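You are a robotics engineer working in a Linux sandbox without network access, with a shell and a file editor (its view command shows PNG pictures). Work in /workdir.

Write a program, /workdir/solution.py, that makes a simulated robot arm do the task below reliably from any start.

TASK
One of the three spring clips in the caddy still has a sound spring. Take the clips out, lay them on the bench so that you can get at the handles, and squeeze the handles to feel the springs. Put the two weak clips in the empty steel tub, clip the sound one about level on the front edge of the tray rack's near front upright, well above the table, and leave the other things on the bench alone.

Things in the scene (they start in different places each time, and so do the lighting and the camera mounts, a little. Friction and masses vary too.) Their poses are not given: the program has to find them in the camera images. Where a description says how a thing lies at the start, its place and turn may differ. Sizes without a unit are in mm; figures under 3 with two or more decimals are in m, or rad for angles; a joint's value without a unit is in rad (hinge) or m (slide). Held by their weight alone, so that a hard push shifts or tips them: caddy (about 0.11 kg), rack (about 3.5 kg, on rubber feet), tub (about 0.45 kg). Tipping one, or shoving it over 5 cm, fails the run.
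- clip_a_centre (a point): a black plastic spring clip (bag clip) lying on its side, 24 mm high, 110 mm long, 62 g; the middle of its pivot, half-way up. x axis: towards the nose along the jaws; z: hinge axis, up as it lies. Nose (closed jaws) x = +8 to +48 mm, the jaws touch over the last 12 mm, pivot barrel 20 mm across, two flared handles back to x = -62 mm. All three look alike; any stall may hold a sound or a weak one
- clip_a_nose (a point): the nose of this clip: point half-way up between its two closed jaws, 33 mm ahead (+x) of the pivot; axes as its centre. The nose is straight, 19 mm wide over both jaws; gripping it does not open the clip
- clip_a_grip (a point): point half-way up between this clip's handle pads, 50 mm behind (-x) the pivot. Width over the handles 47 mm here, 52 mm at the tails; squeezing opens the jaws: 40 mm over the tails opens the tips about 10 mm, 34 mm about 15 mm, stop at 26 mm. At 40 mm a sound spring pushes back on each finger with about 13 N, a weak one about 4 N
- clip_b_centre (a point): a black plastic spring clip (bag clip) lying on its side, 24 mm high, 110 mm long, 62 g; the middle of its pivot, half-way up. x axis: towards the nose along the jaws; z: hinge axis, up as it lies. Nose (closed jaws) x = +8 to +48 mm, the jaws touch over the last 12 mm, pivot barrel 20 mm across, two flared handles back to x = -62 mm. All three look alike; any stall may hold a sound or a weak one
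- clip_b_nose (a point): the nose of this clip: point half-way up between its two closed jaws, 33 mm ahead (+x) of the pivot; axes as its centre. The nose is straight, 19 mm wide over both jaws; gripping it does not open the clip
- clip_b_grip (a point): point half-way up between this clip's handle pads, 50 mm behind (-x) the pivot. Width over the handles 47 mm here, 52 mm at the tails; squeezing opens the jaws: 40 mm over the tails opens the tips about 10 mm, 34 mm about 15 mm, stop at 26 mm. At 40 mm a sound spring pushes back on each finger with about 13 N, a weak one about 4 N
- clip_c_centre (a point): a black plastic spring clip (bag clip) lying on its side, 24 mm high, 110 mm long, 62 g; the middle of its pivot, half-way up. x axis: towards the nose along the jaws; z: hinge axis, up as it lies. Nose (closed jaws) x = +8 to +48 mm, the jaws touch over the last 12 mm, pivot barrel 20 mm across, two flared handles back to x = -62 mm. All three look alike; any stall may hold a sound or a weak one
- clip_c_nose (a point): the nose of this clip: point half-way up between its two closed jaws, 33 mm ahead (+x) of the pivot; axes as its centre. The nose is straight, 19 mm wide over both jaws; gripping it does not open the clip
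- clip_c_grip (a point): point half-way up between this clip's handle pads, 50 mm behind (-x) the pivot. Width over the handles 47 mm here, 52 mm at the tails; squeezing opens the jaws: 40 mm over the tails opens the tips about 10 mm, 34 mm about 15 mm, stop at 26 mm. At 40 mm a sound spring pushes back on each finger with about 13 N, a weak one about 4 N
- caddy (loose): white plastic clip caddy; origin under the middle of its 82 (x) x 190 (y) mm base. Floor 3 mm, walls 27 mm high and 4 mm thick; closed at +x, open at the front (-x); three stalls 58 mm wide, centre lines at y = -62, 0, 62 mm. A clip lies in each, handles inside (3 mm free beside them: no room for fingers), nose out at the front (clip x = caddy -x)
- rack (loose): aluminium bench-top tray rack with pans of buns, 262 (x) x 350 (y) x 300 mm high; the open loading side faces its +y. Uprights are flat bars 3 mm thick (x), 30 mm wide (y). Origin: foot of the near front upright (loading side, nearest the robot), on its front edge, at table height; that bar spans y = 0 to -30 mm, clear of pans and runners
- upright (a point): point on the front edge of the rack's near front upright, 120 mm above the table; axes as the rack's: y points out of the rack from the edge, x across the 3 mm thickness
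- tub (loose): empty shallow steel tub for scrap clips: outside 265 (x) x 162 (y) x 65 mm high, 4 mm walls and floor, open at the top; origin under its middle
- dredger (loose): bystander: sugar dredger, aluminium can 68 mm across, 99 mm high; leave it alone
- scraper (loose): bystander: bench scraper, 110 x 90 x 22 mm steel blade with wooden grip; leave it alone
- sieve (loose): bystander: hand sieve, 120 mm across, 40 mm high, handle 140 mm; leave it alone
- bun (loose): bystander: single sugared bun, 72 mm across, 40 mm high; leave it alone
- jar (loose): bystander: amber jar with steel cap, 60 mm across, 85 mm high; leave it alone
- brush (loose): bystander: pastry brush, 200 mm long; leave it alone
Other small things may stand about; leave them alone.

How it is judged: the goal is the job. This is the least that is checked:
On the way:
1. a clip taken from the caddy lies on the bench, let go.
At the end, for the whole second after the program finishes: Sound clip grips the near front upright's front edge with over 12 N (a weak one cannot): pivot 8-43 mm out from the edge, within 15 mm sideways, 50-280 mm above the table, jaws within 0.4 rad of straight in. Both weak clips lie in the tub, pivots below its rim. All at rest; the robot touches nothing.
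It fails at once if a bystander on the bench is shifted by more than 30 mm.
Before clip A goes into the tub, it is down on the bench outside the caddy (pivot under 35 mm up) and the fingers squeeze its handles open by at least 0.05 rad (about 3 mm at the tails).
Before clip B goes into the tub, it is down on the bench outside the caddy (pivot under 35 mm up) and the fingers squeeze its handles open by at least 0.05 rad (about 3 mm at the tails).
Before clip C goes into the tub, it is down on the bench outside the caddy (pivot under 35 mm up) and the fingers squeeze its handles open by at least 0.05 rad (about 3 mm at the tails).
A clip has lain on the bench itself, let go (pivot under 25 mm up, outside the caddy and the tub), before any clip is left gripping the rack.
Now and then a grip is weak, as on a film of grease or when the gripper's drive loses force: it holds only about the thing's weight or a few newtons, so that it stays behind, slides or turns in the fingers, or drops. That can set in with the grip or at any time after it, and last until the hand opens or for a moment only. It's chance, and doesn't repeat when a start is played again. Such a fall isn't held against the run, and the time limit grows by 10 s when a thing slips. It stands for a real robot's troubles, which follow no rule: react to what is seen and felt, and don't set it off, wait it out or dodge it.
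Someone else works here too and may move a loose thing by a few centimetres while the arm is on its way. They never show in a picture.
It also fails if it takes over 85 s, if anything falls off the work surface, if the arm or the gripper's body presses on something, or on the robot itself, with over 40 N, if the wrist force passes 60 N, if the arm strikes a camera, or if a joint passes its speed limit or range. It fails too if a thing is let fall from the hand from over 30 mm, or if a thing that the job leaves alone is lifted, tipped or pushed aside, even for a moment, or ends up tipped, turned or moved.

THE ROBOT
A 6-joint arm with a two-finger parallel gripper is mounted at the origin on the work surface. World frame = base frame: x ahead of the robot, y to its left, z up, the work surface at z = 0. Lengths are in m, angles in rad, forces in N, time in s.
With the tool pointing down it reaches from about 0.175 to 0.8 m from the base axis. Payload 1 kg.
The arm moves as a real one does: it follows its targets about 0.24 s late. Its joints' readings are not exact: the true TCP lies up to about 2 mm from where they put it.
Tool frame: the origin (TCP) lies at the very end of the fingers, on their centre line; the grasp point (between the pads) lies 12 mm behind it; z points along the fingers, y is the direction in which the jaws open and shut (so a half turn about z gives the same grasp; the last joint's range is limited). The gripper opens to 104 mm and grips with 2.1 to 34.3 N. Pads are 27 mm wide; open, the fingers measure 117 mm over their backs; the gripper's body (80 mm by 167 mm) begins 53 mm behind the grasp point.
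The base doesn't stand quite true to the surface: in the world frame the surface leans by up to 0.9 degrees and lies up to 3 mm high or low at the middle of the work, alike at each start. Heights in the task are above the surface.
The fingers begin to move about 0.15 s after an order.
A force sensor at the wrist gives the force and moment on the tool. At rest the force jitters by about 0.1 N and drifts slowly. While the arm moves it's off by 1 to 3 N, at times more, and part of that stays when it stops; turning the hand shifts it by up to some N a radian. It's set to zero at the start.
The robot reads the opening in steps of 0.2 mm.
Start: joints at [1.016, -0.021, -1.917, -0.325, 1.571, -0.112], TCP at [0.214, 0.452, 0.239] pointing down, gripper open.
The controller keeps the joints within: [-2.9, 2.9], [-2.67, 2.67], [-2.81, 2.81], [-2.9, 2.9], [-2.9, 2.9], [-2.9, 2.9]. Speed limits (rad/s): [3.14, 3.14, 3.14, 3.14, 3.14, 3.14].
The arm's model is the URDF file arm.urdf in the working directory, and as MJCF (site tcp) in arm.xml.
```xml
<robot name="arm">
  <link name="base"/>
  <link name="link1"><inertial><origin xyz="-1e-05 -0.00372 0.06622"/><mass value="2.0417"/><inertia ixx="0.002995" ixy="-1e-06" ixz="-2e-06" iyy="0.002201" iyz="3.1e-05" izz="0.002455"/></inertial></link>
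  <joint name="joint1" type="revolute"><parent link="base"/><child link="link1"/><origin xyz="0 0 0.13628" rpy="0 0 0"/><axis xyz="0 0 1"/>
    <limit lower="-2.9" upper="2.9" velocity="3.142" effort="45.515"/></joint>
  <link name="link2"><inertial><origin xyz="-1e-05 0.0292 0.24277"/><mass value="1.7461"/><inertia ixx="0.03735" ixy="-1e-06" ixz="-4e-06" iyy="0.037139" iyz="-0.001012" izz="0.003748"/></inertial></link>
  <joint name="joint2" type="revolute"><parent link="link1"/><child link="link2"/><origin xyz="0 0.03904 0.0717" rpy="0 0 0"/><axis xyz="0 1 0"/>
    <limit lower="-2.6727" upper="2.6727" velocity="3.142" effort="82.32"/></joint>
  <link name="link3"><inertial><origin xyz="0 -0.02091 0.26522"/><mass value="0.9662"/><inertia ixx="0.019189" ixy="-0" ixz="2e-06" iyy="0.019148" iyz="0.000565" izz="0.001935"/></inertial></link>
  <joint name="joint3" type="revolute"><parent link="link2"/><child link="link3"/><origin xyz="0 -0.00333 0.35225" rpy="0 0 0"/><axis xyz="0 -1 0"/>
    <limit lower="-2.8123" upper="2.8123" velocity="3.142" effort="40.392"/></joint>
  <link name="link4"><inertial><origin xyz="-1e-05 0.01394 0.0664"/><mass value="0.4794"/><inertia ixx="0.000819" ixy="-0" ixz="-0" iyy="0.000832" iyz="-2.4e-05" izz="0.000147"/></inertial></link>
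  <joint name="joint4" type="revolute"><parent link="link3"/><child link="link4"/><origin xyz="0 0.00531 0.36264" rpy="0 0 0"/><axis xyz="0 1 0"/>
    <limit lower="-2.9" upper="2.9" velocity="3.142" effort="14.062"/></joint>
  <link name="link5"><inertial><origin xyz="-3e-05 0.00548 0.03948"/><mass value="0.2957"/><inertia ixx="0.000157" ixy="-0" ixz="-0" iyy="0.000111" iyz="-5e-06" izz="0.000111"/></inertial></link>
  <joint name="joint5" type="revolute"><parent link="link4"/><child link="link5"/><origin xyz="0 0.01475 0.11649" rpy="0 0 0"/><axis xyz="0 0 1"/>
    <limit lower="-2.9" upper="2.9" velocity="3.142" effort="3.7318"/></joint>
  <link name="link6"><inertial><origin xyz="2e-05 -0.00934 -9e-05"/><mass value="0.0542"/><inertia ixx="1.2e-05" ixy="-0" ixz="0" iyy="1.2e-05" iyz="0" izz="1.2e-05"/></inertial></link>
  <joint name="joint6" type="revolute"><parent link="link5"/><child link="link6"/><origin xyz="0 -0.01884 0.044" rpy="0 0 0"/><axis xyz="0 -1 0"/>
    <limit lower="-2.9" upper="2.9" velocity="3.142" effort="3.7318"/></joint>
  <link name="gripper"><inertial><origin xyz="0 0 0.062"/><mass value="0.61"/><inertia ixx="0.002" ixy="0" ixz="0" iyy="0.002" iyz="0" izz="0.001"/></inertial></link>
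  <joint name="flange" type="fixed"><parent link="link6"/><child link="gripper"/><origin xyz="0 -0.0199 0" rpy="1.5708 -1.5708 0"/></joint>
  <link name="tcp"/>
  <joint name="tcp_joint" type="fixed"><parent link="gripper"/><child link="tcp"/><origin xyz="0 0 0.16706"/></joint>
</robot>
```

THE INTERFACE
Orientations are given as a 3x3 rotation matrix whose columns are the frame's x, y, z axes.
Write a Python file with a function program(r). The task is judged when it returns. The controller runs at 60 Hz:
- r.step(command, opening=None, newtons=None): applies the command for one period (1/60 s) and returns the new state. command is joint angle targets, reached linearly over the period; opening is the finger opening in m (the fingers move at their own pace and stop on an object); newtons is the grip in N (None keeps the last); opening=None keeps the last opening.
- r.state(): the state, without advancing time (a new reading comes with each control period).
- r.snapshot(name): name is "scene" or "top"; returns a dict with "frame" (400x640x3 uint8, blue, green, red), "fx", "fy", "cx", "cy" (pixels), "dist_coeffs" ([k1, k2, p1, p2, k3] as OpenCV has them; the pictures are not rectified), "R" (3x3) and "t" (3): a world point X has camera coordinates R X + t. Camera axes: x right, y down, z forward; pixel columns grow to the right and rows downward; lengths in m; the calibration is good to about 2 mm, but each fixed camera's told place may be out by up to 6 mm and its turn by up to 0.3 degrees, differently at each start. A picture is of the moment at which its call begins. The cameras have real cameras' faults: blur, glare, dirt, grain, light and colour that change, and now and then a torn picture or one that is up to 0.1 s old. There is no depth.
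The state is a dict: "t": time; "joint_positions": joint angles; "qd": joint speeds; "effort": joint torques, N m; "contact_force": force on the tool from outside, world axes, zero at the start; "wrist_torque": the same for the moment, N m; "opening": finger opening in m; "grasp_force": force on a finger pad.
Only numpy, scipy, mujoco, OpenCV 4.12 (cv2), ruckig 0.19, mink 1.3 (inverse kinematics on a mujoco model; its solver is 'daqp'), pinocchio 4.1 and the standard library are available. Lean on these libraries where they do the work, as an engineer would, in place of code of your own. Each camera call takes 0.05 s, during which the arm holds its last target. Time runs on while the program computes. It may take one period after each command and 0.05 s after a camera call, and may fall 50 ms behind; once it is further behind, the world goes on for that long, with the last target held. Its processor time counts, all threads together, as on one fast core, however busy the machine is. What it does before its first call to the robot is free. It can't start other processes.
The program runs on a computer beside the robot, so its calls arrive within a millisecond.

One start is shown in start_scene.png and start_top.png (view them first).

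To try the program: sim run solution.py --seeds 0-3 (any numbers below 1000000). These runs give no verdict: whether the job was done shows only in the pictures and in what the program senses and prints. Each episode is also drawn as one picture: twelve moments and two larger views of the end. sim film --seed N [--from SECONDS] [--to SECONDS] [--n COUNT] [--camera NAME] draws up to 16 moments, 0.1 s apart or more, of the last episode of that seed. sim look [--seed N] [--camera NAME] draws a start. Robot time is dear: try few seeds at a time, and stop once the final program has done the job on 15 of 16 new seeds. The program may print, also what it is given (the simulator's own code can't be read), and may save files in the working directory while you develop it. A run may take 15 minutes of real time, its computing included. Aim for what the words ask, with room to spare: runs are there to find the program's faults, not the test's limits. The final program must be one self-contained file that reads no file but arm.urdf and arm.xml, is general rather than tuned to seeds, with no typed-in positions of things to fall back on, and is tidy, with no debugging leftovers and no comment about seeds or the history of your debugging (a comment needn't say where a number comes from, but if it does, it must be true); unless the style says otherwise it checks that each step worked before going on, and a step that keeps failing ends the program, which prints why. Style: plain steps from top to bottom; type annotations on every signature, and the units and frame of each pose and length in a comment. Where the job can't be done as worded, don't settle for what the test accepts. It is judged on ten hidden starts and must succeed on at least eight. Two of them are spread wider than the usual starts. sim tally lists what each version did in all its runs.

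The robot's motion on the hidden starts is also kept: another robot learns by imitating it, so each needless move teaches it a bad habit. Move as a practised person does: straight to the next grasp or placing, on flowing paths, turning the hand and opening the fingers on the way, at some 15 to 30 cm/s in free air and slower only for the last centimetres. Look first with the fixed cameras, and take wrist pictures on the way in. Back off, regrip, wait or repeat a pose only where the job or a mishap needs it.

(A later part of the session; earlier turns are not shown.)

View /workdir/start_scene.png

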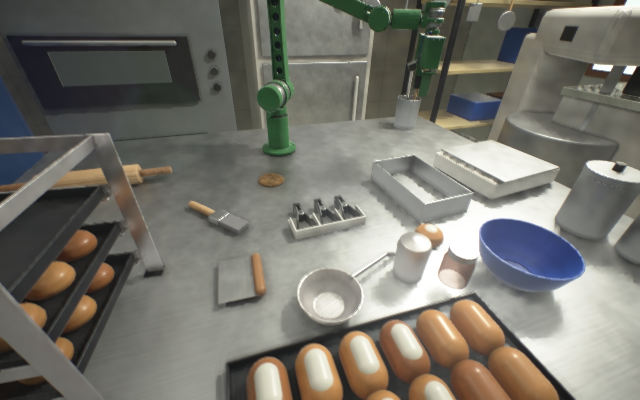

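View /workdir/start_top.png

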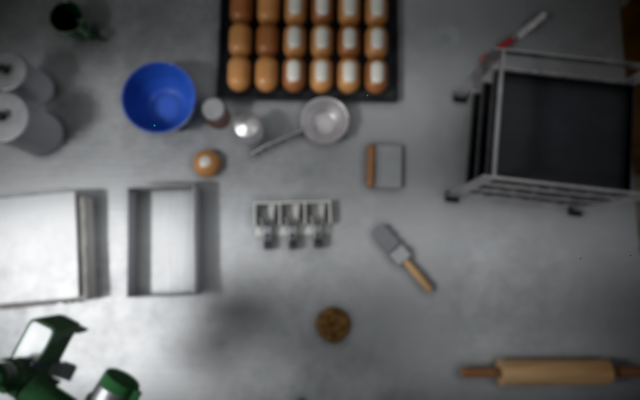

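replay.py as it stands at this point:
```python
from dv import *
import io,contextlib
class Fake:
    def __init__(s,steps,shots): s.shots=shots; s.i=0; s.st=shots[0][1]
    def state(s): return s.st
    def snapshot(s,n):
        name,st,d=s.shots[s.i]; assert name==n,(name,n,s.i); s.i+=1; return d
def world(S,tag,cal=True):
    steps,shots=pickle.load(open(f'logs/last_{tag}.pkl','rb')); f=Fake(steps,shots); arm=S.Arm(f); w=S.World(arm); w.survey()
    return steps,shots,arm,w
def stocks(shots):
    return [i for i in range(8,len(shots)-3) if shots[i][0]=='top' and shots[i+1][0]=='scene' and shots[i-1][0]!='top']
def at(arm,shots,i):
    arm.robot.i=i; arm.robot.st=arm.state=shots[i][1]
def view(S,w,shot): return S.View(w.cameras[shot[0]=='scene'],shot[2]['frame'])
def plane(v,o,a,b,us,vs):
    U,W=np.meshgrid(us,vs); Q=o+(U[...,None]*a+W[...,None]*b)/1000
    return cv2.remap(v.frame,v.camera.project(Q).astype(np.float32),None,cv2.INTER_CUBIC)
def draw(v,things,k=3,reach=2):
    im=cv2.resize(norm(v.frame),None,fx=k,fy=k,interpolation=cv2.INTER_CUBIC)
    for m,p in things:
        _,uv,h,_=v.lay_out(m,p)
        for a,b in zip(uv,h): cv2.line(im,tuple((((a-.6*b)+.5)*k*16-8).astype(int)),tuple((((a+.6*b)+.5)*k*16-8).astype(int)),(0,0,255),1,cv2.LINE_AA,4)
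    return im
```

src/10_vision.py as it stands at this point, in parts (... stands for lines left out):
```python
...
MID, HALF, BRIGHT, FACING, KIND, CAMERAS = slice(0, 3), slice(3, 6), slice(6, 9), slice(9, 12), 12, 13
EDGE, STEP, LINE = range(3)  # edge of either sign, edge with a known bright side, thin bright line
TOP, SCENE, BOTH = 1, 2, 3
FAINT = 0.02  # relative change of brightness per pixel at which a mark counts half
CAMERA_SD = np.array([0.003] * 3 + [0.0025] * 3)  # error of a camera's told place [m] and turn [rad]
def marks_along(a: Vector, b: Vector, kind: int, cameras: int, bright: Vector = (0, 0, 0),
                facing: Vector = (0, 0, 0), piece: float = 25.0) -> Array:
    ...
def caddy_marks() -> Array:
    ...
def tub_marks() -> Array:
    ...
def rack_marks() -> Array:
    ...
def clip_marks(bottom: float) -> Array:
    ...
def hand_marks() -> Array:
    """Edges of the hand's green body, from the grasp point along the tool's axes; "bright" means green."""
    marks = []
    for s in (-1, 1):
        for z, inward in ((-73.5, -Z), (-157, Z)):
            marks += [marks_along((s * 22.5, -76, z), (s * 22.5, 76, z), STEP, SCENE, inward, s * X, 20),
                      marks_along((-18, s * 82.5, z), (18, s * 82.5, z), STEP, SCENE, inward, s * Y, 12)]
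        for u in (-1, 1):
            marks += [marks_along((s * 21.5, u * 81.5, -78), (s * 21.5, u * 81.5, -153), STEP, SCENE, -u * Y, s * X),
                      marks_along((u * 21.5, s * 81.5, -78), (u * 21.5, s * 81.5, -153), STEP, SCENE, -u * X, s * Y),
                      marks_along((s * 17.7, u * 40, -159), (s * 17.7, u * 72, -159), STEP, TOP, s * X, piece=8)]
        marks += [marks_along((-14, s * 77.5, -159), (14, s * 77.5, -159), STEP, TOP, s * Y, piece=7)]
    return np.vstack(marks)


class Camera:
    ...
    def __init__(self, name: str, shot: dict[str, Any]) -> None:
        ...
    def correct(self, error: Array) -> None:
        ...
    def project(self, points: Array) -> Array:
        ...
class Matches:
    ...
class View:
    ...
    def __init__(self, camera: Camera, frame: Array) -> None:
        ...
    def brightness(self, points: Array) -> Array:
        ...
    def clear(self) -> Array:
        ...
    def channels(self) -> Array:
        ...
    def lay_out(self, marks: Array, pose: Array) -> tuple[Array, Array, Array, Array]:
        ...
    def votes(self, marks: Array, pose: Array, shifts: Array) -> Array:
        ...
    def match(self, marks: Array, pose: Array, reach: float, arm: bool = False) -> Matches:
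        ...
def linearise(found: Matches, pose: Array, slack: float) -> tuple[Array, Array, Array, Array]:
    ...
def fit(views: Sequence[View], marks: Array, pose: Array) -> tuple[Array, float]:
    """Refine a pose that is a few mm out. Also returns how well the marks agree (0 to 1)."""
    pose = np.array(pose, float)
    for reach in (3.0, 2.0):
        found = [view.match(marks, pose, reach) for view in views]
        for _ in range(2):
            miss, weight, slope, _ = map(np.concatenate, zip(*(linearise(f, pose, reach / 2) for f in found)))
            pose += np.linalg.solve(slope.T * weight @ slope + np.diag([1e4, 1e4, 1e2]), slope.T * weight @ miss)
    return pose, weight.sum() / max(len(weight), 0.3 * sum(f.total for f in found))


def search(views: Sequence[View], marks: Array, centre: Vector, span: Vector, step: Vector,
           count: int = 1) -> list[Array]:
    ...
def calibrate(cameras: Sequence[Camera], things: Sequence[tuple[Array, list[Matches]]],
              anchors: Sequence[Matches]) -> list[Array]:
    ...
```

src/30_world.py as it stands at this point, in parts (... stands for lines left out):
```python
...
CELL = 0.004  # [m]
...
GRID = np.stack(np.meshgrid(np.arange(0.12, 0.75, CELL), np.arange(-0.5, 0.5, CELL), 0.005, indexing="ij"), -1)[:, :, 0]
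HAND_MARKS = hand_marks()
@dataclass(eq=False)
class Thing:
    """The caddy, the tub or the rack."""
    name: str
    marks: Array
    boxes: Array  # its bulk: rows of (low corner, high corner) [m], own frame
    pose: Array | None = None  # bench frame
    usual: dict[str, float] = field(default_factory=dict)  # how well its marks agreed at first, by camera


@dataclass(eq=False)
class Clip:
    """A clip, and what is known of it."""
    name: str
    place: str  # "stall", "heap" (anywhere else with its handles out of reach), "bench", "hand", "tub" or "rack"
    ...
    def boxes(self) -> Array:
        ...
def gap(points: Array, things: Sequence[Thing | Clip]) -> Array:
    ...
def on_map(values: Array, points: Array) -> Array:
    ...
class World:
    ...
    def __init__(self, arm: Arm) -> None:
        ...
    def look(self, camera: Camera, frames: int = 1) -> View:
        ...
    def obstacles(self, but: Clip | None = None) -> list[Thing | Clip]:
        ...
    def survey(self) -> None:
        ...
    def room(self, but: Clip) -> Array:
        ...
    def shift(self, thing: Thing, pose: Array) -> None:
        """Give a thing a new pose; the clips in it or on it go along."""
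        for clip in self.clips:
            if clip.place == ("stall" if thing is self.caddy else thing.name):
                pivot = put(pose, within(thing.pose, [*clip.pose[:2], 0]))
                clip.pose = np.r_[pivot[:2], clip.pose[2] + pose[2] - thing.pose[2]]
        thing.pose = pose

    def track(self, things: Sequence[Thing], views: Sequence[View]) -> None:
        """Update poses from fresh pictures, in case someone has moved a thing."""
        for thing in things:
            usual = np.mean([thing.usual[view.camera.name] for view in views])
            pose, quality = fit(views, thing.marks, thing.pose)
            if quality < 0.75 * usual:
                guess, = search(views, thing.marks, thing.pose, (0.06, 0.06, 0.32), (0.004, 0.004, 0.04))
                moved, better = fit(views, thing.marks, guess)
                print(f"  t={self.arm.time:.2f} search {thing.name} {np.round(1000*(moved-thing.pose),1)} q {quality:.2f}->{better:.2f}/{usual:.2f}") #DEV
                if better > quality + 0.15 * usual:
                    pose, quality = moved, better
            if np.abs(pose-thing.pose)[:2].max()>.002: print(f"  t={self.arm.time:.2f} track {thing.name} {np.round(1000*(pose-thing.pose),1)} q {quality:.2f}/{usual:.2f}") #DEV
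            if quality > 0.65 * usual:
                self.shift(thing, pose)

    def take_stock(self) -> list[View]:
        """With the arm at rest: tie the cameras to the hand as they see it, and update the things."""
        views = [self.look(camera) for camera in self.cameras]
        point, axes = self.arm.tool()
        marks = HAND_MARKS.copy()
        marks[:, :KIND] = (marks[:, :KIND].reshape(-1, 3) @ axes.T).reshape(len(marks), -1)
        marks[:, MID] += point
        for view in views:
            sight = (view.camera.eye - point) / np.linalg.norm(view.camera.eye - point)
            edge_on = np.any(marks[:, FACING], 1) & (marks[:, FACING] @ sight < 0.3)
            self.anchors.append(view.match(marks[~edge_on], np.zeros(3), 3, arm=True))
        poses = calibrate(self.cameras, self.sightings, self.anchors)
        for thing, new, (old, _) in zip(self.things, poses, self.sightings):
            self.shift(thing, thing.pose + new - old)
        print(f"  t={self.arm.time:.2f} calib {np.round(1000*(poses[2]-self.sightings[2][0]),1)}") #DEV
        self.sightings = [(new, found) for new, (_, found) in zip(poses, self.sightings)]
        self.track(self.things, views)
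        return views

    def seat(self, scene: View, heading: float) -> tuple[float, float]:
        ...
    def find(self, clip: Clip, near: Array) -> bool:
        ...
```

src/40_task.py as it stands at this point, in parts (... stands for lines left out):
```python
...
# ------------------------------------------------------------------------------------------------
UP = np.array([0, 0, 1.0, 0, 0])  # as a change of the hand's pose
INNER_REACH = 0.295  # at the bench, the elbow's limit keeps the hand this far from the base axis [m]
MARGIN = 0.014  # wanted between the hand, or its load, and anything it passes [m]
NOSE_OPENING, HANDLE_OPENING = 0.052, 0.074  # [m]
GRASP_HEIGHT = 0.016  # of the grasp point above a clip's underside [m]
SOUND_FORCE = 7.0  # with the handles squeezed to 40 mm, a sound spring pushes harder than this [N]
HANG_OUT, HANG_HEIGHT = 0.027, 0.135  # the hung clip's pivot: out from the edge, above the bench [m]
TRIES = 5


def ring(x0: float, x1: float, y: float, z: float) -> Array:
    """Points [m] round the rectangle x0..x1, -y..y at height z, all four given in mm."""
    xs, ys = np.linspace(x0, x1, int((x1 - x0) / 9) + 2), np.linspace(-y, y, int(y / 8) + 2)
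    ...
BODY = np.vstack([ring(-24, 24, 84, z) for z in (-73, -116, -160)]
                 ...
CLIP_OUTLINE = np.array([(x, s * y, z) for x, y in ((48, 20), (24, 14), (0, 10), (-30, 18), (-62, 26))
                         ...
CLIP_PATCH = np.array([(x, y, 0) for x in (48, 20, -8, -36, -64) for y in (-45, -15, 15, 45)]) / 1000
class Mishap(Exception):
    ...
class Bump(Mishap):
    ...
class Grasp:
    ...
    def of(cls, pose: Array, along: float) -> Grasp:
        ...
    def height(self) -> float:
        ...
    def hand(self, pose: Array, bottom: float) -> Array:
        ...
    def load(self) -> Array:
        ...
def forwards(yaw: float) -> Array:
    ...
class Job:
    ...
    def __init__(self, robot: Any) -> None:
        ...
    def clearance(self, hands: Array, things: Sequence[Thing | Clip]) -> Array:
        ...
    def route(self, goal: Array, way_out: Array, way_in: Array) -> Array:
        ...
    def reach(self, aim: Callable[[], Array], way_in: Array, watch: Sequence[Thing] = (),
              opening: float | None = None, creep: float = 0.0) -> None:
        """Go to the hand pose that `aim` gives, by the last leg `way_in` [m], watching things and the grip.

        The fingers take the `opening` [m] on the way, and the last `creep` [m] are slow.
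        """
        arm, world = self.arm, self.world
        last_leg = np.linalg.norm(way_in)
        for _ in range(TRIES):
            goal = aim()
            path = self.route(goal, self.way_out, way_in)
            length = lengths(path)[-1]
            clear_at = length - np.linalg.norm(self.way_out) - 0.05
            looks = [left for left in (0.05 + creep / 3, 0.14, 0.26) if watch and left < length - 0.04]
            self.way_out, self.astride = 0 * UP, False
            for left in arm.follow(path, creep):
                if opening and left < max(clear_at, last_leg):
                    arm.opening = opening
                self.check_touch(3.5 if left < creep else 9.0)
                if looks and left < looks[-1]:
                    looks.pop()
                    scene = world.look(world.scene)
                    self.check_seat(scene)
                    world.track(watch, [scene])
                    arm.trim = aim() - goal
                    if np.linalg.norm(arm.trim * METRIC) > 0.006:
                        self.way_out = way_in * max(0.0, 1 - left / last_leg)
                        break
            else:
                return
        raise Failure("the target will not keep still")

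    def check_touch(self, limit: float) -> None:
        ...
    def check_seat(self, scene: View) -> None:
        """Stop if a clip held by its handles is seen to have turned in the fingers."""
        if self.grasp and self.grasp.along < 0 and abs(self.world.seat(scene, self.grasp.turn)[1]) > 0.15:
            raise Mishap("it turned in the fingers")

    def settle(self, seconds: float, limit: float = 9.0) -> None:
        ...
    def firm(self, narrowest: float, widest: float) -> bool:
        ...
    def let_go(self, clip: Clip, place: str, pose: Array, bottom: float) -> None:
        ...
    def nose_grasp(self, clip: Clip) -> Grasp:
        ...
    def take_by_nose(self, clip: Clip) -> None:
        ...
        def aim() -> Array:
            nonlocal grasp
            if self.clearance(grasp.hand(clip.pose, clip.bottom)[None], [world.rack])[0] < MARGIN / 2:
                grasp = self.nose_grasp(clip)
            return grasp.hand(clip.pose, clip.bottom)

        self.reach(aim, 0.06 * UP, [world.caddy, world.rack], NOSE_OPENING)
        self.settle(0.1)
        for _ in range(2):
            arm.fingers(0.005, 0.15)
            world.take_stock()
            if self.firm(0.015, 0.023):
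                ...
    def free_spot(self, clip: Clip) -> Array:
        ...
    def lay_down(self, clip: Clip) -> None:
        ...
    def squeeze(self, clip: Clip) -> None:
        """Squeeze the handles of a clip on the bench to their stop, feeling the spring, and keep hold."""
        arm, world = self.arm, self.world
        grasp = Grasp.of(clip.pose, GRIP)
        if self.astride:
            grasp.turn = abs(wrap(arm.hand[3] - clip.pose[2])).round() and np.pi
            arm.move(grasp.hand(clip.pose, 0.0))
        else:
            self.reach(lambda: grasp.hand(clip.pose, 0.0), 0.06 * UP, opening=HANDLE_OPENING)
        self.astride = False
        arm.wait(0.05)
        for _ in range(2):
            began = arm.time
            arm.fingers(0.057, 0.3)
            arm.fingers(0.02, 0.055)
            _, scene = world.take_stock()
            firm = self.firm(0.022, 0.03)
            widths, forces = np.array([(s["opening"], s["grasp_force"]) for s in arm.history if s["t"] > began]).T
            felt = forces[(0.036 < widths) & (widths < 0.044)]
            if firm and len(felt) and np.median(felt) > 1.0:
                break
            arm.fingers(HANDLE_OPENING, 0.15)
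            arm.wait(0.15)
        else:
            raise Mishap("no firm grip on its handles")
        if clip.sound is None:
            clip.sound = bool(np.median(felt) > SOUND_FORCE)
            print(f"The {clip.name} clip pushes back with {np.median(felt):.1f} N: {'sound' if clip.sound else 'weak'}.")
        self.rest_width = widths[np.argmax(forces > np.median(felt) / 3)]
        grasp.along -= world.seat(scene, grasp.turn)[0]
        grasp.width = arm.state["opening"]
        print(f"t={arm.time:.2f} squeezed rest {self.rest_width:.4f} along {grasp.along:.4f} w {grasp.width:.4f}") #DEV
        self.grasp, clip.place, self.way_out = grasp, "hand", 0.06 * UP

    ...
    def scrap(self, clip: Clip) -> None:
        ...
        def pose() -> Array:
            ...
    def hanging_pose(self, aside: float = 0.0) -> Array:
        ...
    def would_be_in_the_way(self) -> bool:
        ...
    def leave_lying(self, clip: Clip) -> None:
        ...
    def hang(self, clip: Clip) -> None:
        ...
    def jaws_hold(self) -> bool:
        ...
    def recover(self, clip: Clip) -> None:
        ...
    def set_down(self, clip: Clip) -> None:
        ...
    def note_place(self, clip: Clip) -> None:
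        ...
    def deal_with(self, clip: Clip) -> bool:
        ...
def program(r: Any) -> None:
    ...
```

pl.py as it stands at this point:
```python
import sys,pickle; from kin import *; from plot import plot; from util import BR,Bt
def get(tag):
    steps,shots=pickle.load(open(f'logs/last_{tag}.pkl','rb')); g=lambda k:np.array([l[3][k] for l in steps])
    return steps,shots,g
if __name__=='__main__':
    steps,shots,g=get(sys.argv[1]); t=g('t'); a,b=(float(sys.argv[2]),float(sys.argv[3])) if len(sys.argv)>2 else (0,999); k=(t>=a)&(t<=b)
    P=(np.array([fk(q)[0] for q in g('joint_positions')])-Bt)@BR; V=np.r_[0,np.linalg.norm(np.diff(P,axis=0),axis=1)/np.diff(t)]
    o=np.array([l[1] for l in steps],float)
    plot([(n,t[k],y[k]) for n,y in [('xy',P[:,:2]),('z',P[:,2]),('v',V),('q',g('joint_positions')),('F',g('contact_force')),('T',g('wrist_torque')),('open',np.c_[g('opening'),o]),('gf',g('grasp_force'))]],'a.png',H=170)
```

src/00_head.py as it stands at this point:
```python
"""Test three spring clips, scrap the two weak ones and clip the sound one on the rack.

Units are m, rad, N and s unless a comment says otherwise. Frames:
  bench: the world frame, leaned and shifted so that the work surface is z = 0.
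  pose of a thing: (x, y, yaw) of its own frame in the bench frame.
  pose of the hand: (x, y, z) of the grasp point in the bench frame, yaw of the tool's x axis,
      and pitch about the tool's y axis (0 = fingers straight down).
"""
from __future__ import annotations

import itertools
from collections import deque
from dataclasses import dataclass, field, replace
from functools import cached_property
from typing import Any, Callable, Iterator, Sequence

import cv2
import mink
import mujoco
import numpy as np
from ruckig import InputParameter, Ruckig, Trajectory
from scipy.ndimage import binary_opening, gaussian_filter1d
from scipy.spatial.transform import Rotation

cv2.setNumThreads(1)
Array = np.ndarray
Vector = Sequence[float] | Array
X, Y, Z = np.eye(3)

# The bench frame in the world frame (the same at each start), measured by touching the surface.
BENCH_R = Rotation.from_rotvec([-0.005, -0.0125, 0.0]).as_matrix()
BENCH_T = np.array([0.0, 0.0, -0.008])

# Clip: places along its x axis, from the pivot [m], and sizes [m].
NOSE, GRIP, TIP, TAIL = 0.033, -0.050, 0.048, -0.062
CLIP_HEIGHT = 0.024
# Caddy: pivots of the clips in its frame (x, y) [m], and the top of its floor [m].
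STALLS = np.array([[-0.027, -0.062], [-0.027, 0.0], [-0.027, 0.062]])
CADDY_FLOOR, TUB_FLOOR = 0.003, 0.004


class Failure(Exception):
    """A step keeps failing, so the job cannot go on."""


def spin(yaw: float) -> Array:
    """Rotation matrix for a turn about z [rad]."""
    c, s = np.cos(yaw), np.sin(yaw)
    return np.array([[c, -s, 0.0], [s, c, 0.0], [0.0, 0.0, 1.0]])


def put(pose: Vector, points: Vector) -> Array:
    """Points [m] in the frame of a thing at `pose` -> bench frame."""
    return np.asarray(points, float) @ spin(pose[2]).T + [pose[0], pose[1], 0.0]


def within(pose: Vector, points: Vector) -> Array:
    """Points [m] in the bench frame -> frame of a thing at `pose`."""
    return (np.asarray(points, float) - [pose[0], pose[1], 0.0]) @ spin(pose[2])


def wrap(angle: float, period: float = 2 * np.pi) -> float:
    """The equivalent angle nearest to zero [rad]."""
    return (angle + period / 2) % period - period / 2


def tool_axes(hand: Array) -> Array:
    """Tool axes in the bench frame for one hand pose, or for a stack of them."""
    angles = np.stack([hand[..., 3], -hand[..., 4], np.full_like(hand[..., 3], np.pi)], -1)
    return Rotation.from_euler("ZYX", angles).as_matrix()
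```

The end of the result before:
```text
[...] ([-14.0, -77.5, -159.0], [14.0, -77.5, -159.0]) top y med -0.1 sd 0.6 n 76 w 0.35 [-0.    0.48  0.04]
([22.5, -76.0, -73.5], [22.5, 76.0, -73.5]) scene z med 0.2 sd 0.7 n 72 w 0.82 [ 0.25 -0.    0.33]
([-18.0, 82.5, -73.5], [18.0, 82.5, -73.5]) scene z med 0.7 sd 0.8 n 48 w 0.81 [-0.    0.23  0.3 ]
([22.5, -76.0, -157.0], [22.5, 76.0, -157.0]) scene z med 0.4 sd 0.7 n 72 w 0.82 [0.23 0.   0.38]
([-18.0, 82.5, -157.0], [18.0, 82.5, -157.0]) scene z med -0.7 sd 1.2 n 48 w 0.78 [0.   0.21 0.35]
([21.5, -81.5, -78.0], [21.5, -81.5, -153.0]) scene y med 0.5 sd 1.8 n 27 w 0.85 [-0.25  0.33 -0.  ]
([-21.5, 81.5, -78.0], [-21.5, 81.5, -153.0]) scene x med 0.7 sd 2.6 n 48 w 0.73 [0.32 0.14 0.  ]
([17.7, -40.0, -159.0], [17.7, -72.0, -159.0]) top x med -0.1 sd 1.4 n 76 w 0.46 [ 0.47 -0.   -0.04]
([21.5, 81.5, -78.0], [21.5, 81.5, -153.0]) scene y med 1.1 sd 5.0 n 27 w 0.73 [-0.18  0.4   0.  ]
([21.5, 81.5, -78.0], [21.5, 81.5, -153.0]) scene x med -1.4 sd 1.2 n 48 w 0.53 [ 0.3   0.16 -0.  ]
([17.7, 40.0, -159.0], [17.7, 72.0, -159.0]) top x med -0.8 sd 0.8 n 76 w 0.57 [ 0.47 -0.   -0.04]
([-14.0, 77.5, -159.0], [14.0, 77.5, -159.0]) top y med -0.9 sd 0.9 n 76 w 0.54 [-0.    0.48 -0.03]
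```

```bash
cd /workdir; python - <<'E'
s=open('src/10_vision.py').read()
s=s.replace("s * 77.5, -159), (14, s * 77.5","s * 77, -159), (14, s * 77")
s=s.replace('''Also returns how well the marks agree (0 to 1)."""''','''Also returns how well the marks agree (0 to 1).

    Agreement is taken in the worst direction, since a thing slid along an edge still matches that edge.
    """''')
s=s.replace('''    return pose, weight.sum() / max(len(weight), 0.3 * sum(f.total for f in found))''','''    ways = slope[:, :2] / (np.linalg.norm(slope[:, :2], axis=1, keepdims=True) + 1e-9)
    possible = ways.T @ ways + 0.02 * (1 + sum(f.total for f in found)) * np.eye(2)
    return pose, eigh(ways.T * weight @ ways, possible, eigvals_only=True)[0]''')
open('src/10_vision.py','w').write(s)

s=open('src/30_world.py').read()
s=s.replace("# how well its marks agreed at first, by camera\n","# how well its marks have been agreeing, by camera\n    restless: bool = False  # it was moved between the last two looks\n")
a=s.index('    def track('); b=s.index('    def take_stock')
s=s[:a]+'''    def track(self, things: Sequence[Thing], views: Sequence[View]) -> None:
        """Update poses from fresh pictures of both cameras, in case someone has moved a thing."""
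        for thing in things:
            usual = np.mean(list(thing.usual.values()))
            pose, quality = fit(views, thing.marks, thing.pose)
            if quality < 0.7 * usual or np.linalg.norm((pose - thing.pose)[:2]) > 0.004:
                guess, = search(views, thing.marks, thing.pose, (0.06, 0.06, 0.32), (0.004, 0.004, 0.04))
                moved, better = fit(views, thing.marks, guess)
                print(f"  t={self.arm.time:.2f} search {thing.name} {np.round(1000*(moved-thing.pose),1)} q {quality:.2f}->{better:.2f}/{usual:.2f}") #DEV
                if better > quality:
                    pose, quality = moved, better
            if np.abs(pose-thing.pose)[:2].max()>.002: print(f"  t={self.arm.time:.2f} track {thing.name} {np.round(1000*(pose-thing.pose),1)} q {quality:.2f}/{usual:.2f}") #DEV
            if quality > 0.55 * usual:
                thing.restless = np.linalg.norm((pose - thing.pose)[:2]) > 0.004
                self.shift(thing, pose)

    def glance(self, things: Sequence[Thing], scene: View) -> None:
        """Check things against a picture of the scene camera; track those that seem to have been moved."""
        suspects = []
        for thing in things:
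            pose, quality = fit([scene], thing.marks, thing.pose)
            if thing.restless or quality < 0.7 * thing.usual["scene"] or np.linalg.norm((pose - thing.pose)[:2]) > 0.004:
                print(f"  t={self.arm.time:.2f} suspect {thing.name} {np.round(1000*(pose-thing.pose),1)} q {quality:.2f}/{thing.usual['scene']:.2f}") #DEV
                suspects.append(thing)
            else:
                thing.usual["scene"] += 0.3 * (quality - thing.usual["scene"])
        if suspects:
            self.track(suspects, [self.look(self.top), scene])

'''+s[b:]
a=s.index('    def seat('); b=s.index('    def find(')
s=s[:a]+'''    def droop(self, scene: View, turn: float) -> float:
        """How far a clip held by its handles has turned down in the fingers [rad]; 0 unless that is plain to see.

        `turn` is the yaw of the hand less the yaw of the clip.
        """
        angles = np.arange(-0.3, 1.7, 0.1)
        c, s = np.cos(angles)[:, None, None], np.sin(angles)[:, None, None]
        contrast = np.zeros(len(angles))
        for age in (0.0, 0.05, 0.1):  # the picture may be this old [s]
            point, axes = self.arm.tool(age)
            ahead, across, down = np.cos(turn) * axes[:, 0], axes[:, 1], axes[:, 2]
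            sight = (self.scene.eye - point) / np.linalg.norm(self.scene.eye - point)
            if abs(ahead @ sight) > 0.65:  # end on
                return 0.0
            # A dark bar 35 to 90 mm from the grasp point: its near flank against what lies above and below.
            line = point + np.linspace(0.035, 0.09, 14)[:, None] * (c * ahead + s * down)
            under, near = c * down - s * ahead, 0.012 * across * np.sign(across @ sight)
            upper, lower, above, below = (scene.brightness(line + depth * under + side * near).mean(1)
                                          for depth, side in ((-0.001, 1), (0.01, 1), (-0.017, -1), (0.023, 1)))
            contrast = np.maximum(contrast, np.minimum(above - upper, below - lower))
        level = contrast[np.abs(angles) < 0.15].max()
        if level < contrast.max(): print(f"  t={self.arm.time:.2f} droop {angles[np.argmax(contrast)]:.1f} {contrast.max():.2f} vs {level:.2f}") #DEV
        return angles[np.argmax(contrast)] if contrast.max() > max(0.2, level + 0.12) else 0.0

'''+s[b:]
open('src/30_world.py','w').write(s)

s=open('src/40_task.py').read()
s=s.replace("(0.05 + creep / 3, 0.14, 0.26) if watch and left < length - 0.04","(0.025, 0.06, 0.13, 0.22) if watch and left < length - 0.02")
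s=s.replace("world.track(watch, [scene])","world.glance(watch, scene)")
s=s.replace("abs(self.world.seat(scene, self.grasp.turn)[1]) > 0.15","self.world.droop(scene, self.grasp.turn)")
s=s.replace("            _, scene = world.take_stock()\n","            world.take_stock()\n")
s=s.replace("        grasp.along -= world.seat(scene, grasp.turn)[0]\n","        grasp.along -= 0.004  # closing handles grow longer, which pushes the pivot ahead\n")
s=s.replace("HANG_OUT, HANG_HEIGHT = 0.027","HANG_OUT, HANG_HEIGHT = 0.025")
open('src/40_task.py','w').write(s)
E
sed -i 's/^from scipy.ndimage/from scipy.linalg import eigh\nfrom scipy.ndimage/' src/00_head.py
cat > t12.py <<'E'
from replay import *
import collections,time
S=mod(); rng=np.random.default_rng(0); R=collections.defaultdict(list); Q=collections.defaultdict(list)
for tag in (10,3,4,14,21,0,8,1,2,5):
    steps,shots=pickle.load(open(f'logs/last_{tag}.pkl','rb'))
    if tag not in (1,2,5):
        shots=shots[:2]+shots[0:6:2]+shots[1:6:2]+shots[6:]
    w=S.World(S.Arm(Fake(0,shots))); w.survey(); print(tag,[np.round(list(t.usual.values()),2) for t in w.things])
    pairs=[(shots[i],shots[i+1]) for i in range(8,len(shots)-1) if shots[i][0]!=shots[i+1][0] and shots[i+1][1]['t']-shots[i][1]['t']<.07]
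    for pr in pairs[::2]:
        V=sorted([view(S,w,s) for s in pr],key=lambda v:v.camera.bit); w.look=lambda c:V[0]; w.arm.state=pr[0][1]
        p=w.arm.tool()[0]
        for th in w.things:
            with contextlib.redirect_stdout(io.StringIO()) as o:
                w.glance([th],V[1]); 
            Q[th.name].append(o.getvalue()!='')
            if o.getvalue(): print(tag,p.round(2),o.getvalue().strip().replace('\n',' |'))
            true=th.pose.copy(); us=dict(th.usual)
            for k in range(2):
                a=rng.uniform(0,6.28); d=rng.uniform(.012,.045); th.pose=true+[d*np.cos(a),d*np.sin(a),rng.uniform(-.15,.15)*k]; th.restless=False
                with contextlib.redirect_stdout(io.StringIO()) as o: w.glance([th],V[1])
                e=np.linalg.norm((th.pose-true)[:2]); R[th.name].append(e<.004)
                if e>.004: print('  MISS',tag,th.name,p.round(2),round(d,3),round(a,1),round(e,3),o.getvalue().strip().replace('\n',' |'))
                th.pose=true.copy(); th.usual=dict(us); th.restless=False
print({k:(np.mean(v),len(v),np.mean(Q[k])) for k,v in R.items()})
E
OMP_NUM_THREADS=1 python t12.py; python -c "
from pl import *
for tag,t0,P in ((2,9.4,[.457,-.389,.12]),(3,2.8,[.45,-.184,.12]),(8,3.4,[.462,-.242,.12])):
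    steps,shots,g=get(tag); p=fk(g('joint_positions')[np.argmin(abs(g('t')-t0))])[0]; print(p,np.linalg.norm(p-P),np.linalg.norm((p-P)[:2]))"
```

```text
10 [array([0.75, 0.82]), array([0.13, 0.62]), array([0.42, 0.63])]
  MISS 10 tub [0.46 0.13 0.1 ] 0.03 5.1 0.004 t=13.27 suspect tub [ -2.    1.2 -24.4] q 0.09/0.57 |  t=13.27 search tub [-15.4  28.8  -0.6] q 0.08->0.26/0.35 |  t=13.27 track tub [-15.4  28.8  -0.6] q 0.26/0.35
  MISS 10 tub [0.46 0.13 0.1 ] 0.039 2.6 0.005 t=13.27 suspect tub [ 0.9 -5.1 76.4] q 0.17/0.57 |  t=13.27 search tub [ 28.  -19.9 -38.1] q 0.09->0.24/0.35 |  t=13.27 track tub [ 28.  -19.9 -38.1] q 0.24/0.35
  MISS 10 tub [ 0.49 -0.03  0.08] 0.044 1.1 0.005 t=25.42 suspect tub [ -1.8  -1.4 -27.7] q 0.12/0.60 |  t=25.42 search tub [-23.  -39.6  -0.7] q 0.10->0.27/0.36 |  t=25.42 track tub [-23.  -39.6  -0.7] q 0.27/0.36
3 [array([0.7 , 0.82]), array([0.36, 0.74]), array([0.57, 0.41])]
  MISS 3 rack [0.37 0.08 0.14] 0.022 0.9 0.022 t=2.76 suspect rack [-1.2 -2.2  5.5] q 0.09/0.41 |  t=2.76 search rack [-27.7   3.7   3.3] q 0.04->0.22/0.49 |  t=2.76 track rack [-27.7   3.7   3.3] q 0.22/0.49
  MISS 3 rack [0.37 0.08 0.14] 0.023 5.7 0.023 t=2.76 suspect rack [-2.9 -1.   3.9] q 0.15/0.41 |  t=2.76 search rack [-32.   33.9  81.7] q 0.10->0.18/0.49 |  t=2.76 track rack [-32.   33.9  81.7] q 0.18/0.49
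3 [0.33 0.1  0.02] t=8.69 suspect rack [-1.4 -0.8  9.3] q 0.05/0.41 |  t=8.69 search rack [-13.   21.    2.3] q 0.07->0.33/0.49 |  t=8.69 track rack [-13.   21.    2.3] q 0.33/0.49
4 [array([0.77, 0.85]), array([0.43, 0.71]), array([0.61, 0.35])]
4 [0.58 0.41 0.07] t=10.10 suspect caddy [-0.4  0.5  1. ] q 0.58/0.83
4 [0.58 0.39 0.1 ] t=11.68 suspect caddy [0.1 0.8 0.4] q 0.55/0.83 |  t=11.68 search caddy [-0.1 -0.1 -4.3] q 0.54->0.54/0.80
4 [0.32 0.21 0.02] t=30.13 suspect caddy [-1.8  4.5 26.5] q 0.73/0.78 |  t=30.13 search caddy [-1.7  3.9 26.6] q 0.57->0.57/0.78 |  t=30.13 track caddy [-1.7  3.9 26.6] q 0.57/0.78
14 [array([0.76, 0.51]), array([0.5 , 0.69]), array([0.73, 0.36])]
  MISS 14 caddy [ 0.53 -0.06  0.1 ] 0.029 3.6 0.029 
  MISS 14 rack [ 0.53 -0.06  0.1 ] 0.015 1.2 0.015 
14 [0.44 0.02 0.02] t=19.38 suspect caddy [ 1.4  4.7 37.1] q 0.41/0.47 |  t=19.38 search caddy [ 1.4  4.9 37.8] q 0.52->0.52/0.61 |  t=19.38 track caddy [ 1.4  4.9 37.8] q 0.52/0.61
14 [0.46 0.25 0.02] t=22.20 suspect tub [-1.1 -0.7  0.6] q 0.44/0.68 |  t=22.20 search tub [-0.1 -1.1 -3. ] q 0.41->0.41/0.59
21 [array([0.62, 0.64]), array([0.06, 0.61]), array([0.58, 0.42])]
  MISS 21 caddy [0.22 0.45 0.26] 0.038 2.8 0.038 t=0.53 suspect caddy [-1.8  2.8 24.3] q 0.15/0.64 |  t=0.53 search caddy [ 33.3 -11.9  11.4] q 0.27->0.27/0.63 |  t=0.53 track caddy [-1.9  3.4 16.2] q 0.27/0.63
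  MISS 21 caddy [0.3  0.33 0.2 ] 0.043 3.9 0.043 t=1.57 suspect caddy [ 2.3  3.4 30.3] q 0.38/0.64 |  t=1.57 search caddy [ 31.7  28.8 -26.3] q 0.23->0.21/0.63 |  t=1.57 track caddy [ 2.5  2.4 36.7] q 0.23/0.63
  MISS 21 caddy [0.3  0.33 0.2 ] 0.019 3.4 0.019 t=1.57 suspect caddy [ -4.9  -0.6 -21.8] q 0.38/0.64 |  t=1.57 search caddy [ 22.2   6.  -53.9] q 0.23->0.26/0.63 |  t=1.57 track caddy [ 22.2   6.  -53.9] q 0.26/0.63
  MISS 21 tub [0.3  0.33 0.2 ] 0.02 5.1 0.005 t=1.57 suspect tub [-1.2 -2.7  6.6] q 0.14/0.59 |  t=1.57 search tub [-3.  19.3  0.7] q 0.09->0.23/0.33 |  t=1.57 track tub [-3.  19.3  0.7] q 0.23/0.33
  MISS 21 tub [0.3  0.33 0.2 ] 0.028 1.1 0.005 t=1.57 suspect tub [-8.4 -8.3 13. ] q 0.16/0.59 |  t=1.57 search tub [ -7.1 -24.1 111.4] q 0.14->0.23/0.33 |  t=1.57 track tub [ -7.1 -24.1 111.4] q 0.23/0.33
  MISS 21 caddy [0.43 0.13 0.1 ] 0.022 4.9 0.022 t=2.60 suspect caddy [-5.   4.1 29.4] q 0.29/0.64 |  t=2.60 search caddy [ -4.6  21.4 -29.2] q 0.23->0.23/0.63 |  t=2.60 track caddy [ -0.7   3.6 -37.7] q 0.23/0.63
  MISS 21 caddy [0.43 0.13 0.1 ] 0.03 1.5 0.03 t=2.60 suspect caddy [  1.1  -3.7 -28.3] q 0.09/0.64 |  t=2.60 search caddy [   1.2  -29.4 -101.9] q 0.13->0.24/0.63 |  t=2.60 track caddy [   1.2  -29.4 -101.9] q 0.24/0.63
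21 [0.33 0.18 0.02] t=8.03 suspect caddy [-4.  -0.5 27.1] q 0.56/0.64 |  t=8.03 search caddy [-3.9  0.1 29.5] q 0.21->0.30/0.63 |  t=8.03 track caddy [-3.9  0.1 29.5] q 0.30/0.63
  MISS 21 caddy [0.33 0.18 0.02] 0.035 4.4 0.035 t=8.03 suspect caddy [-9.8  2.9  9.3] q 0.21/0.64 |  t=8.03 search caddy [13.3 35.4 23.1] q 0.12->0.27/0.63 |  t=8.03 track caddy [13.3 35.4 23.1] q 0.27/0.63
  MISS 21 caddy [0.33 0.18 0.02] 0.023 5.2 0.023 t=8.03 suspect caddy [ -2.5   2.1 -27.4] q 0.09/0.64 |  t=8.03 search caddy [ -7.7  21.4 -15.2] q 0.11->0.28/0.63 |  t=8.03 track caddy [ -7.7  21.4 -15.2] q 0.28/0.63
21 [0.38 0.33 0.11] t=9.07 suspect caddy [-4.  -0.5 28.6] q 0.57/0.64 |  t=9.07 search caddy [-4.   0.1 31.1] q 0.20->0.35/0.63 |  t=9.07 track caddy [-4.   0.1 31.1] q 0.35/0.63
  MISS 21 caddy [0.38 0.33 0.11] 0.03 4.1 0.03 t=9.07 suspect caddy [ -1.6   2.8 -13.9] q 0.29/0.64 |  t=9.07 search caddy [ 16.9  25.1 -10.5] q 0.21->0.17/0.63 |  t=9.07 track caddy [ -1.8   2.7 -11.5] q 0.21/0.63
  MISS 21 caddy [0.38 0.33 0.11] 0.013 2.2 0.013 t=9.07 suspect caddy [-2.1 -1.5  0.9] q 0.18/0.64 |  t=9.07 search caddy [  11.3   -9.4 -204.1] q 0.13->0.19/0.63 |  t=9.07 track caddy [  11.3   -9.4 -204.1] q 0.19/0.63
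  MISS 21 caddy [0.41 0.43 0.02] 0.021 4.6 0.021 t=10.67 suspect caddy [ 6.6  3.1 -2.5] q 0.25/0.62 |  t=10.67 search caddy [  8.8  21.9 -22.7] q 0.16->0.11/0.62 |  t=10.67 track caddy [  1.4   2.7 -83.1] q 0.16/0.62
  MISS 21 caddy [0.41 0.43 0.02] 0.035 4.9 0.035 t=10.67 suspect caddy [  1.4  -3.4 -97.5] q 0.04/0.62 |  t=10.67 search caddy [   0.5   36.1 -114.4] q 0.05->0.25/0.62 |  t=10.67 track caddy [   0.5   36.1 -114.4] q 0.25/0.62
  MISS 21 tub [0.41 0.43 0.02] 0.035 1.2 0.004 t=10.67 suspect tub [  1.7   0.5 -92.3] q 0.10/0.52 |  t=10.67 search tub [ -8.5 -31.9 150. ] q 0.08->0.39/0.29 |  t=10.67 track tub [ -8.5 -31.9 150. ] q 0.39/0.29
  MISS 21 caddy [0.43 0.32 0.11] 0.03 4.8 0.03 t=11.70 suspect caddy [ 3.5  7.3 -2.1] q 0.03/0.62 |  t=11.70 search caddy [  6.3  31.1 -11. ] q 0.10->0.25/0.62 |  t=11.70 track caddy [  6.3  31.1 -11. ] q 0.25/0.62
  MISS 21 caddy [0.33 0.18 0.02] 0.038 3.6 0.038 t=17.37 suspect caddy [  4.4  -0.8 -24.2] q 0.17/0.60 |  t=17.37 search caddy [41.2 19.2 -8.5] q 0.13->0.25/0.61 |  t=17.37 track caddy [41.2 19.2 -8.5] q 0.25/0.61
  MISS 21 caddy [0.33 0.18 0.02] 0.037 5.4 0.037 t=17.37 suspect caddy [ -0.6   1.9 -31.7] q 0.10/0.60 |  t=17.37 search caddy [-16.5  31.1  32.3] q 0.09->0.22/0.61 |  t=17.37 track caddy [-16.5  31.1  32.3] q 0.22/0.61
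  MISS 21 caddy [0.33 0.21 0.08] 0.022 3.6 0.023 t=18.20 suspect caddy [ -2.1   4.8 -14.8] q 0.44/0.58 |  t=18.20 search caddy [ 26.1  11.6 -23.4] q 0.34->0.13/0.60 |  t=18.20 track caddy [ -2.3   5.3 -15.7] q 0.34/0.60
  MISS 21 caddy [0.33 0.21 0.08] 0.02 2.3 0.02 t=18.20 suspect caddy [ -0.9   0.7 -46.6] q 0.23/0.58 |  t=18.20 search caddy [ 20.8 -12.1 113.6] q 0.17->0.25/0.60 |  t=18.20 track caddy [ 20.8 -12.1 113.6] q 0.25/0.60
  MISS 21 tub [0.33 0.21 0.08] 0.016 0.9 0.004 t=18.20 suspect tub [ -6.5 -11.5  47.7] q 0.50/0.54 |  t=18.20 search tub [ -5.4 -12.3  34.9] q 0.13->0.37/0.30 |  t=18.20 track tub [ -5.4 -12.3  34.9] q 0.37/0.30
  MISS 21 caddy [0.3  0.41 0.02] 0.03 3.9 0.03 t=20.17 suspect caddy [  2.8  -0.  -19.4] q 0.28/0.57 |  t=20.17 search caddy [28.8 24.1 -8.6] q 0.16->0.27/0.60 |  t=20.17 track caddy [28.8 24.1 -8.6] q 0.27/0.60
  MISS 21 caddy [0.3  0.41 0.02] 0.043 4.6 0.043 t=20.17 suspect caddy [ -1.1  -2.1 -82.7] q 0.04/0.57 |  t=20.17 search caddy [ 4.2 43.5 33.7] q 0.12->0.32/0.60 |  t=20.17 track caddy [ 4.2 43.5 33.7] q 0.32/0.60
  MISS 21 caddy [0.37 0.32 0.1 ] 0.013 3.5 0.013 t=21.20 suspect caddy [-9.2 -0.5 -6.1] q 0.34/0.57 |  t=21.20 search caddy [ 15.4   6.  -27.3] q 0.10->0.10/0.59
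  MISS 21 caddy [0.37 0.32 0.1 ] 0.029 2.8 0.029 t=21.20 suspect caddy [-2.1  5.  18.8] q 0.23/0.57 |  t=21.20 search caddy [ 29.4  -8.4 129.8] q 0.18->0.14/0.59 |  t=21.20 track caddy [-1.7  6.1 12.3] q 0.18/0.59
  MISS 21 tub [0.37 0.32 0.1 ] 0.028 2.3 0.004 t=21.20 suspect tub [  5.    3.  -11.1] q 0.10/0.51 |  t=21.20 search tub [ 23.5 -20.2 -91.4] q 0.08->0.37/0.28 |  t=21.20 track tub [ 23.5 -20.2 -91.4] q 0.37/0.28
  MISS 21 caddy [0.33 0.19 0.02] 0.037 0.2 0.037 t=26.77 suspect caddy [ 0.8  1.6 -0.4] q 0.14/0.56 |  t=26.77 search caddy [-29.1  -3.7  -8.1] q 0.11->0.17/0.59 |  t=26.77 track caddy [-29.1  -3.7  -8.1] q 0.17/0.59
  MISS 21 caddy [0.33 0.19 0.02] 0.013 6.1 0.013 t=26.77 suspect caddy [-4.6  5.4 41. ] q 0.24/0.56 |  t=26.77 search caddy [ -5.9   7.2 -91.4] q 0.12->0.23/0.59 |  t=26.77 track caddy [ -5.9   7.2 -91.4] q 0.23/0.59
  MISS 21 caddy [0.34 0.15 0.07] 0.025 2.8 0.025 t=27.60 suspect caddy [  1.5 -12.1   0.2] q 0.35/0.56 |  t=27.60 search caddy [30.1 -4.9 -7.1] q 0.03->0.16/0.59 |  t=27.60 track caddy [30.1 -4.9 -7.1] q 0.16/0.59
  MISS 21 caddy [0.34 0.15 0.07] 0.042 4.3 0.042 t=27.60 suspect caddy [ -0.3   4.2 -30.9] q 0.15/0.56 |  t=27.60 search caddy [ 21.9  43.3 -23.6] q 0.21->0.23/0.59 |  t=27.60 track caddy [ 21.9  43.3 -23.6] q 0.23/0.59
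  MISS 21 caddy [ 0.4  -0.1   0.12] 0.021 6.1 0.021 t=28.63 suspect caddy [-3.7  9.4  4.1] q 0.16/0.56 |  t=28.63 search caddy [-14.3   8.3 -13.5] q 0.10->0.15/0.59 |  t=28.63 track caddy [-14.3   8.3 -13.5] q 0.15/0.59
  MISS 21 caddy [ 0.4  -0.1   0.12] 0.017 4.8 0.017 t=28.63 suspect caddy [   3.1   -2.8 -101.6] q 0.18/0.56 |  t=28.63 search caddy [   5.4   21.2 -122.4] q 0.09->0.17/0.59 |  t=28.63 track caddy [   5.4   21.2 -122.4] q 0.17/0.59
  MISS 21 caddy [ 0.43 -0.27  0.14] 0.036 6.3 0.036 t=29.67 suspect caddy [ 0.9  9.  -7.8] q 0.13/0.55 |  t=29.67 search caddy [-29.6   5.3  -7.5] q 0.09->0.16/0.59 |  t=29.67 track caddy [-29.6   5.3  -7.5] q 0.16/0.59
  MISS 21 caddy [ 0.43 -0.27  0.14] 0.036 5.8 0.036 t=29.67 suspect caddy [ -2.1   3.7 -37. ] q 0.10/0.55 |  t=29.67 search caddy [-28.5  21.4   6.9] q 0.07->0.18/0.59 |  t=29.67 track caddy [-28.5  21.4   6.9] q 0.18/0.59
  MISS 21 caddy [ 0.43 -0.25  0.14] 0.012 5.4 0.012 t=32.82 suspect caddy [-4.  -8.8  9.8] q 0.17/0.55 |  t=32.82 search caddy [ -5.6  13.4 -41. ] q 0.12->0.18/0.59 |  t=32.82 track caddy [ -5.6  13.4 -41. ] q 0.18/0.59
  MISS 21 caddy [ 0.43 -0.25  0.14] 0.031 6.1 0.031 t=32.82 suspect caddy [-1.  -5.3 12.1] q 0.11/0.55 |  t=32.82 search caddy [-28.2   8.8  73.6] q 0.07->0.16/0.59 |  t=32.82 track caddy [-28.2   8.8  73.6] q 0.16/0.59
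0 [array([0.59, 0.81]), array([0.12, 0.59]), array([0.68, 0.5 ])]
0 [0.51 0.29 0.1 ] t=9.94 suspect caddy [ 0.5 -0.9 -3.8] q 0.53/0.78
  MISS 0 rack [0.51 0.29 0.1 ] 0.029 4.7 0.029 
8 [array([0.8, 0.8]), array([0.43, 0.66]), array([0.64, 0.36])]
8 [0.38 0.02 0.02] t=8.39 suspect rack [ -0.7   1.9 -12.1] q 0.13/0.36 |  t=8.39 search rack [ 8.9 12.9  0.1] q 0.09->0.49/0.50 |  t=8.39 track rack [ 8.9 12.9  0.1] q 0.49/0.50
1 [array([0.69, 0.77]), array([0.32, 0.6 ]), array([0.68, 0.44])]
2 [array([0.77, 0.86]), array([0.28, 0.52]), array([0.72, 0.42])]
2 [ 0.47 -0.26  0.14] t=11.19 suspect rack [ 0.3  2.  -9.2] q 0.06/0.43 |  t=11.19 search rack [16.9 -9.4  0.3] q 0.05->0.44/0.57 |  t=11.19 track rack [16.9 -9.4  0.3] q 0.44/0.57
5 [array([0.8 , 0.73]), array([0.33, 0.68]), array([0.67, 0.3 ])]
{'caddy': (np.float64(0.875), 248, np.float64(0.056451612903225805)), 'tub': (np.float64(0.967741935483871), 248, np.float64(0.008064516129032258)), 'rack': (np.float64(0.9838709677419355), 248, np.float64(0.024193548387096774))}
[ 0.45432591 -0.22421055  0.11978211] 0.16481129220290663 0.16481114817689616
[0.36706667 0.08175568 0.12751407] 0.27849682120277447 0.27839543483006857
[ 0.44664956 -0.06151457  0.06404905] 0.18958147050707821 0.18113703325646413
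```

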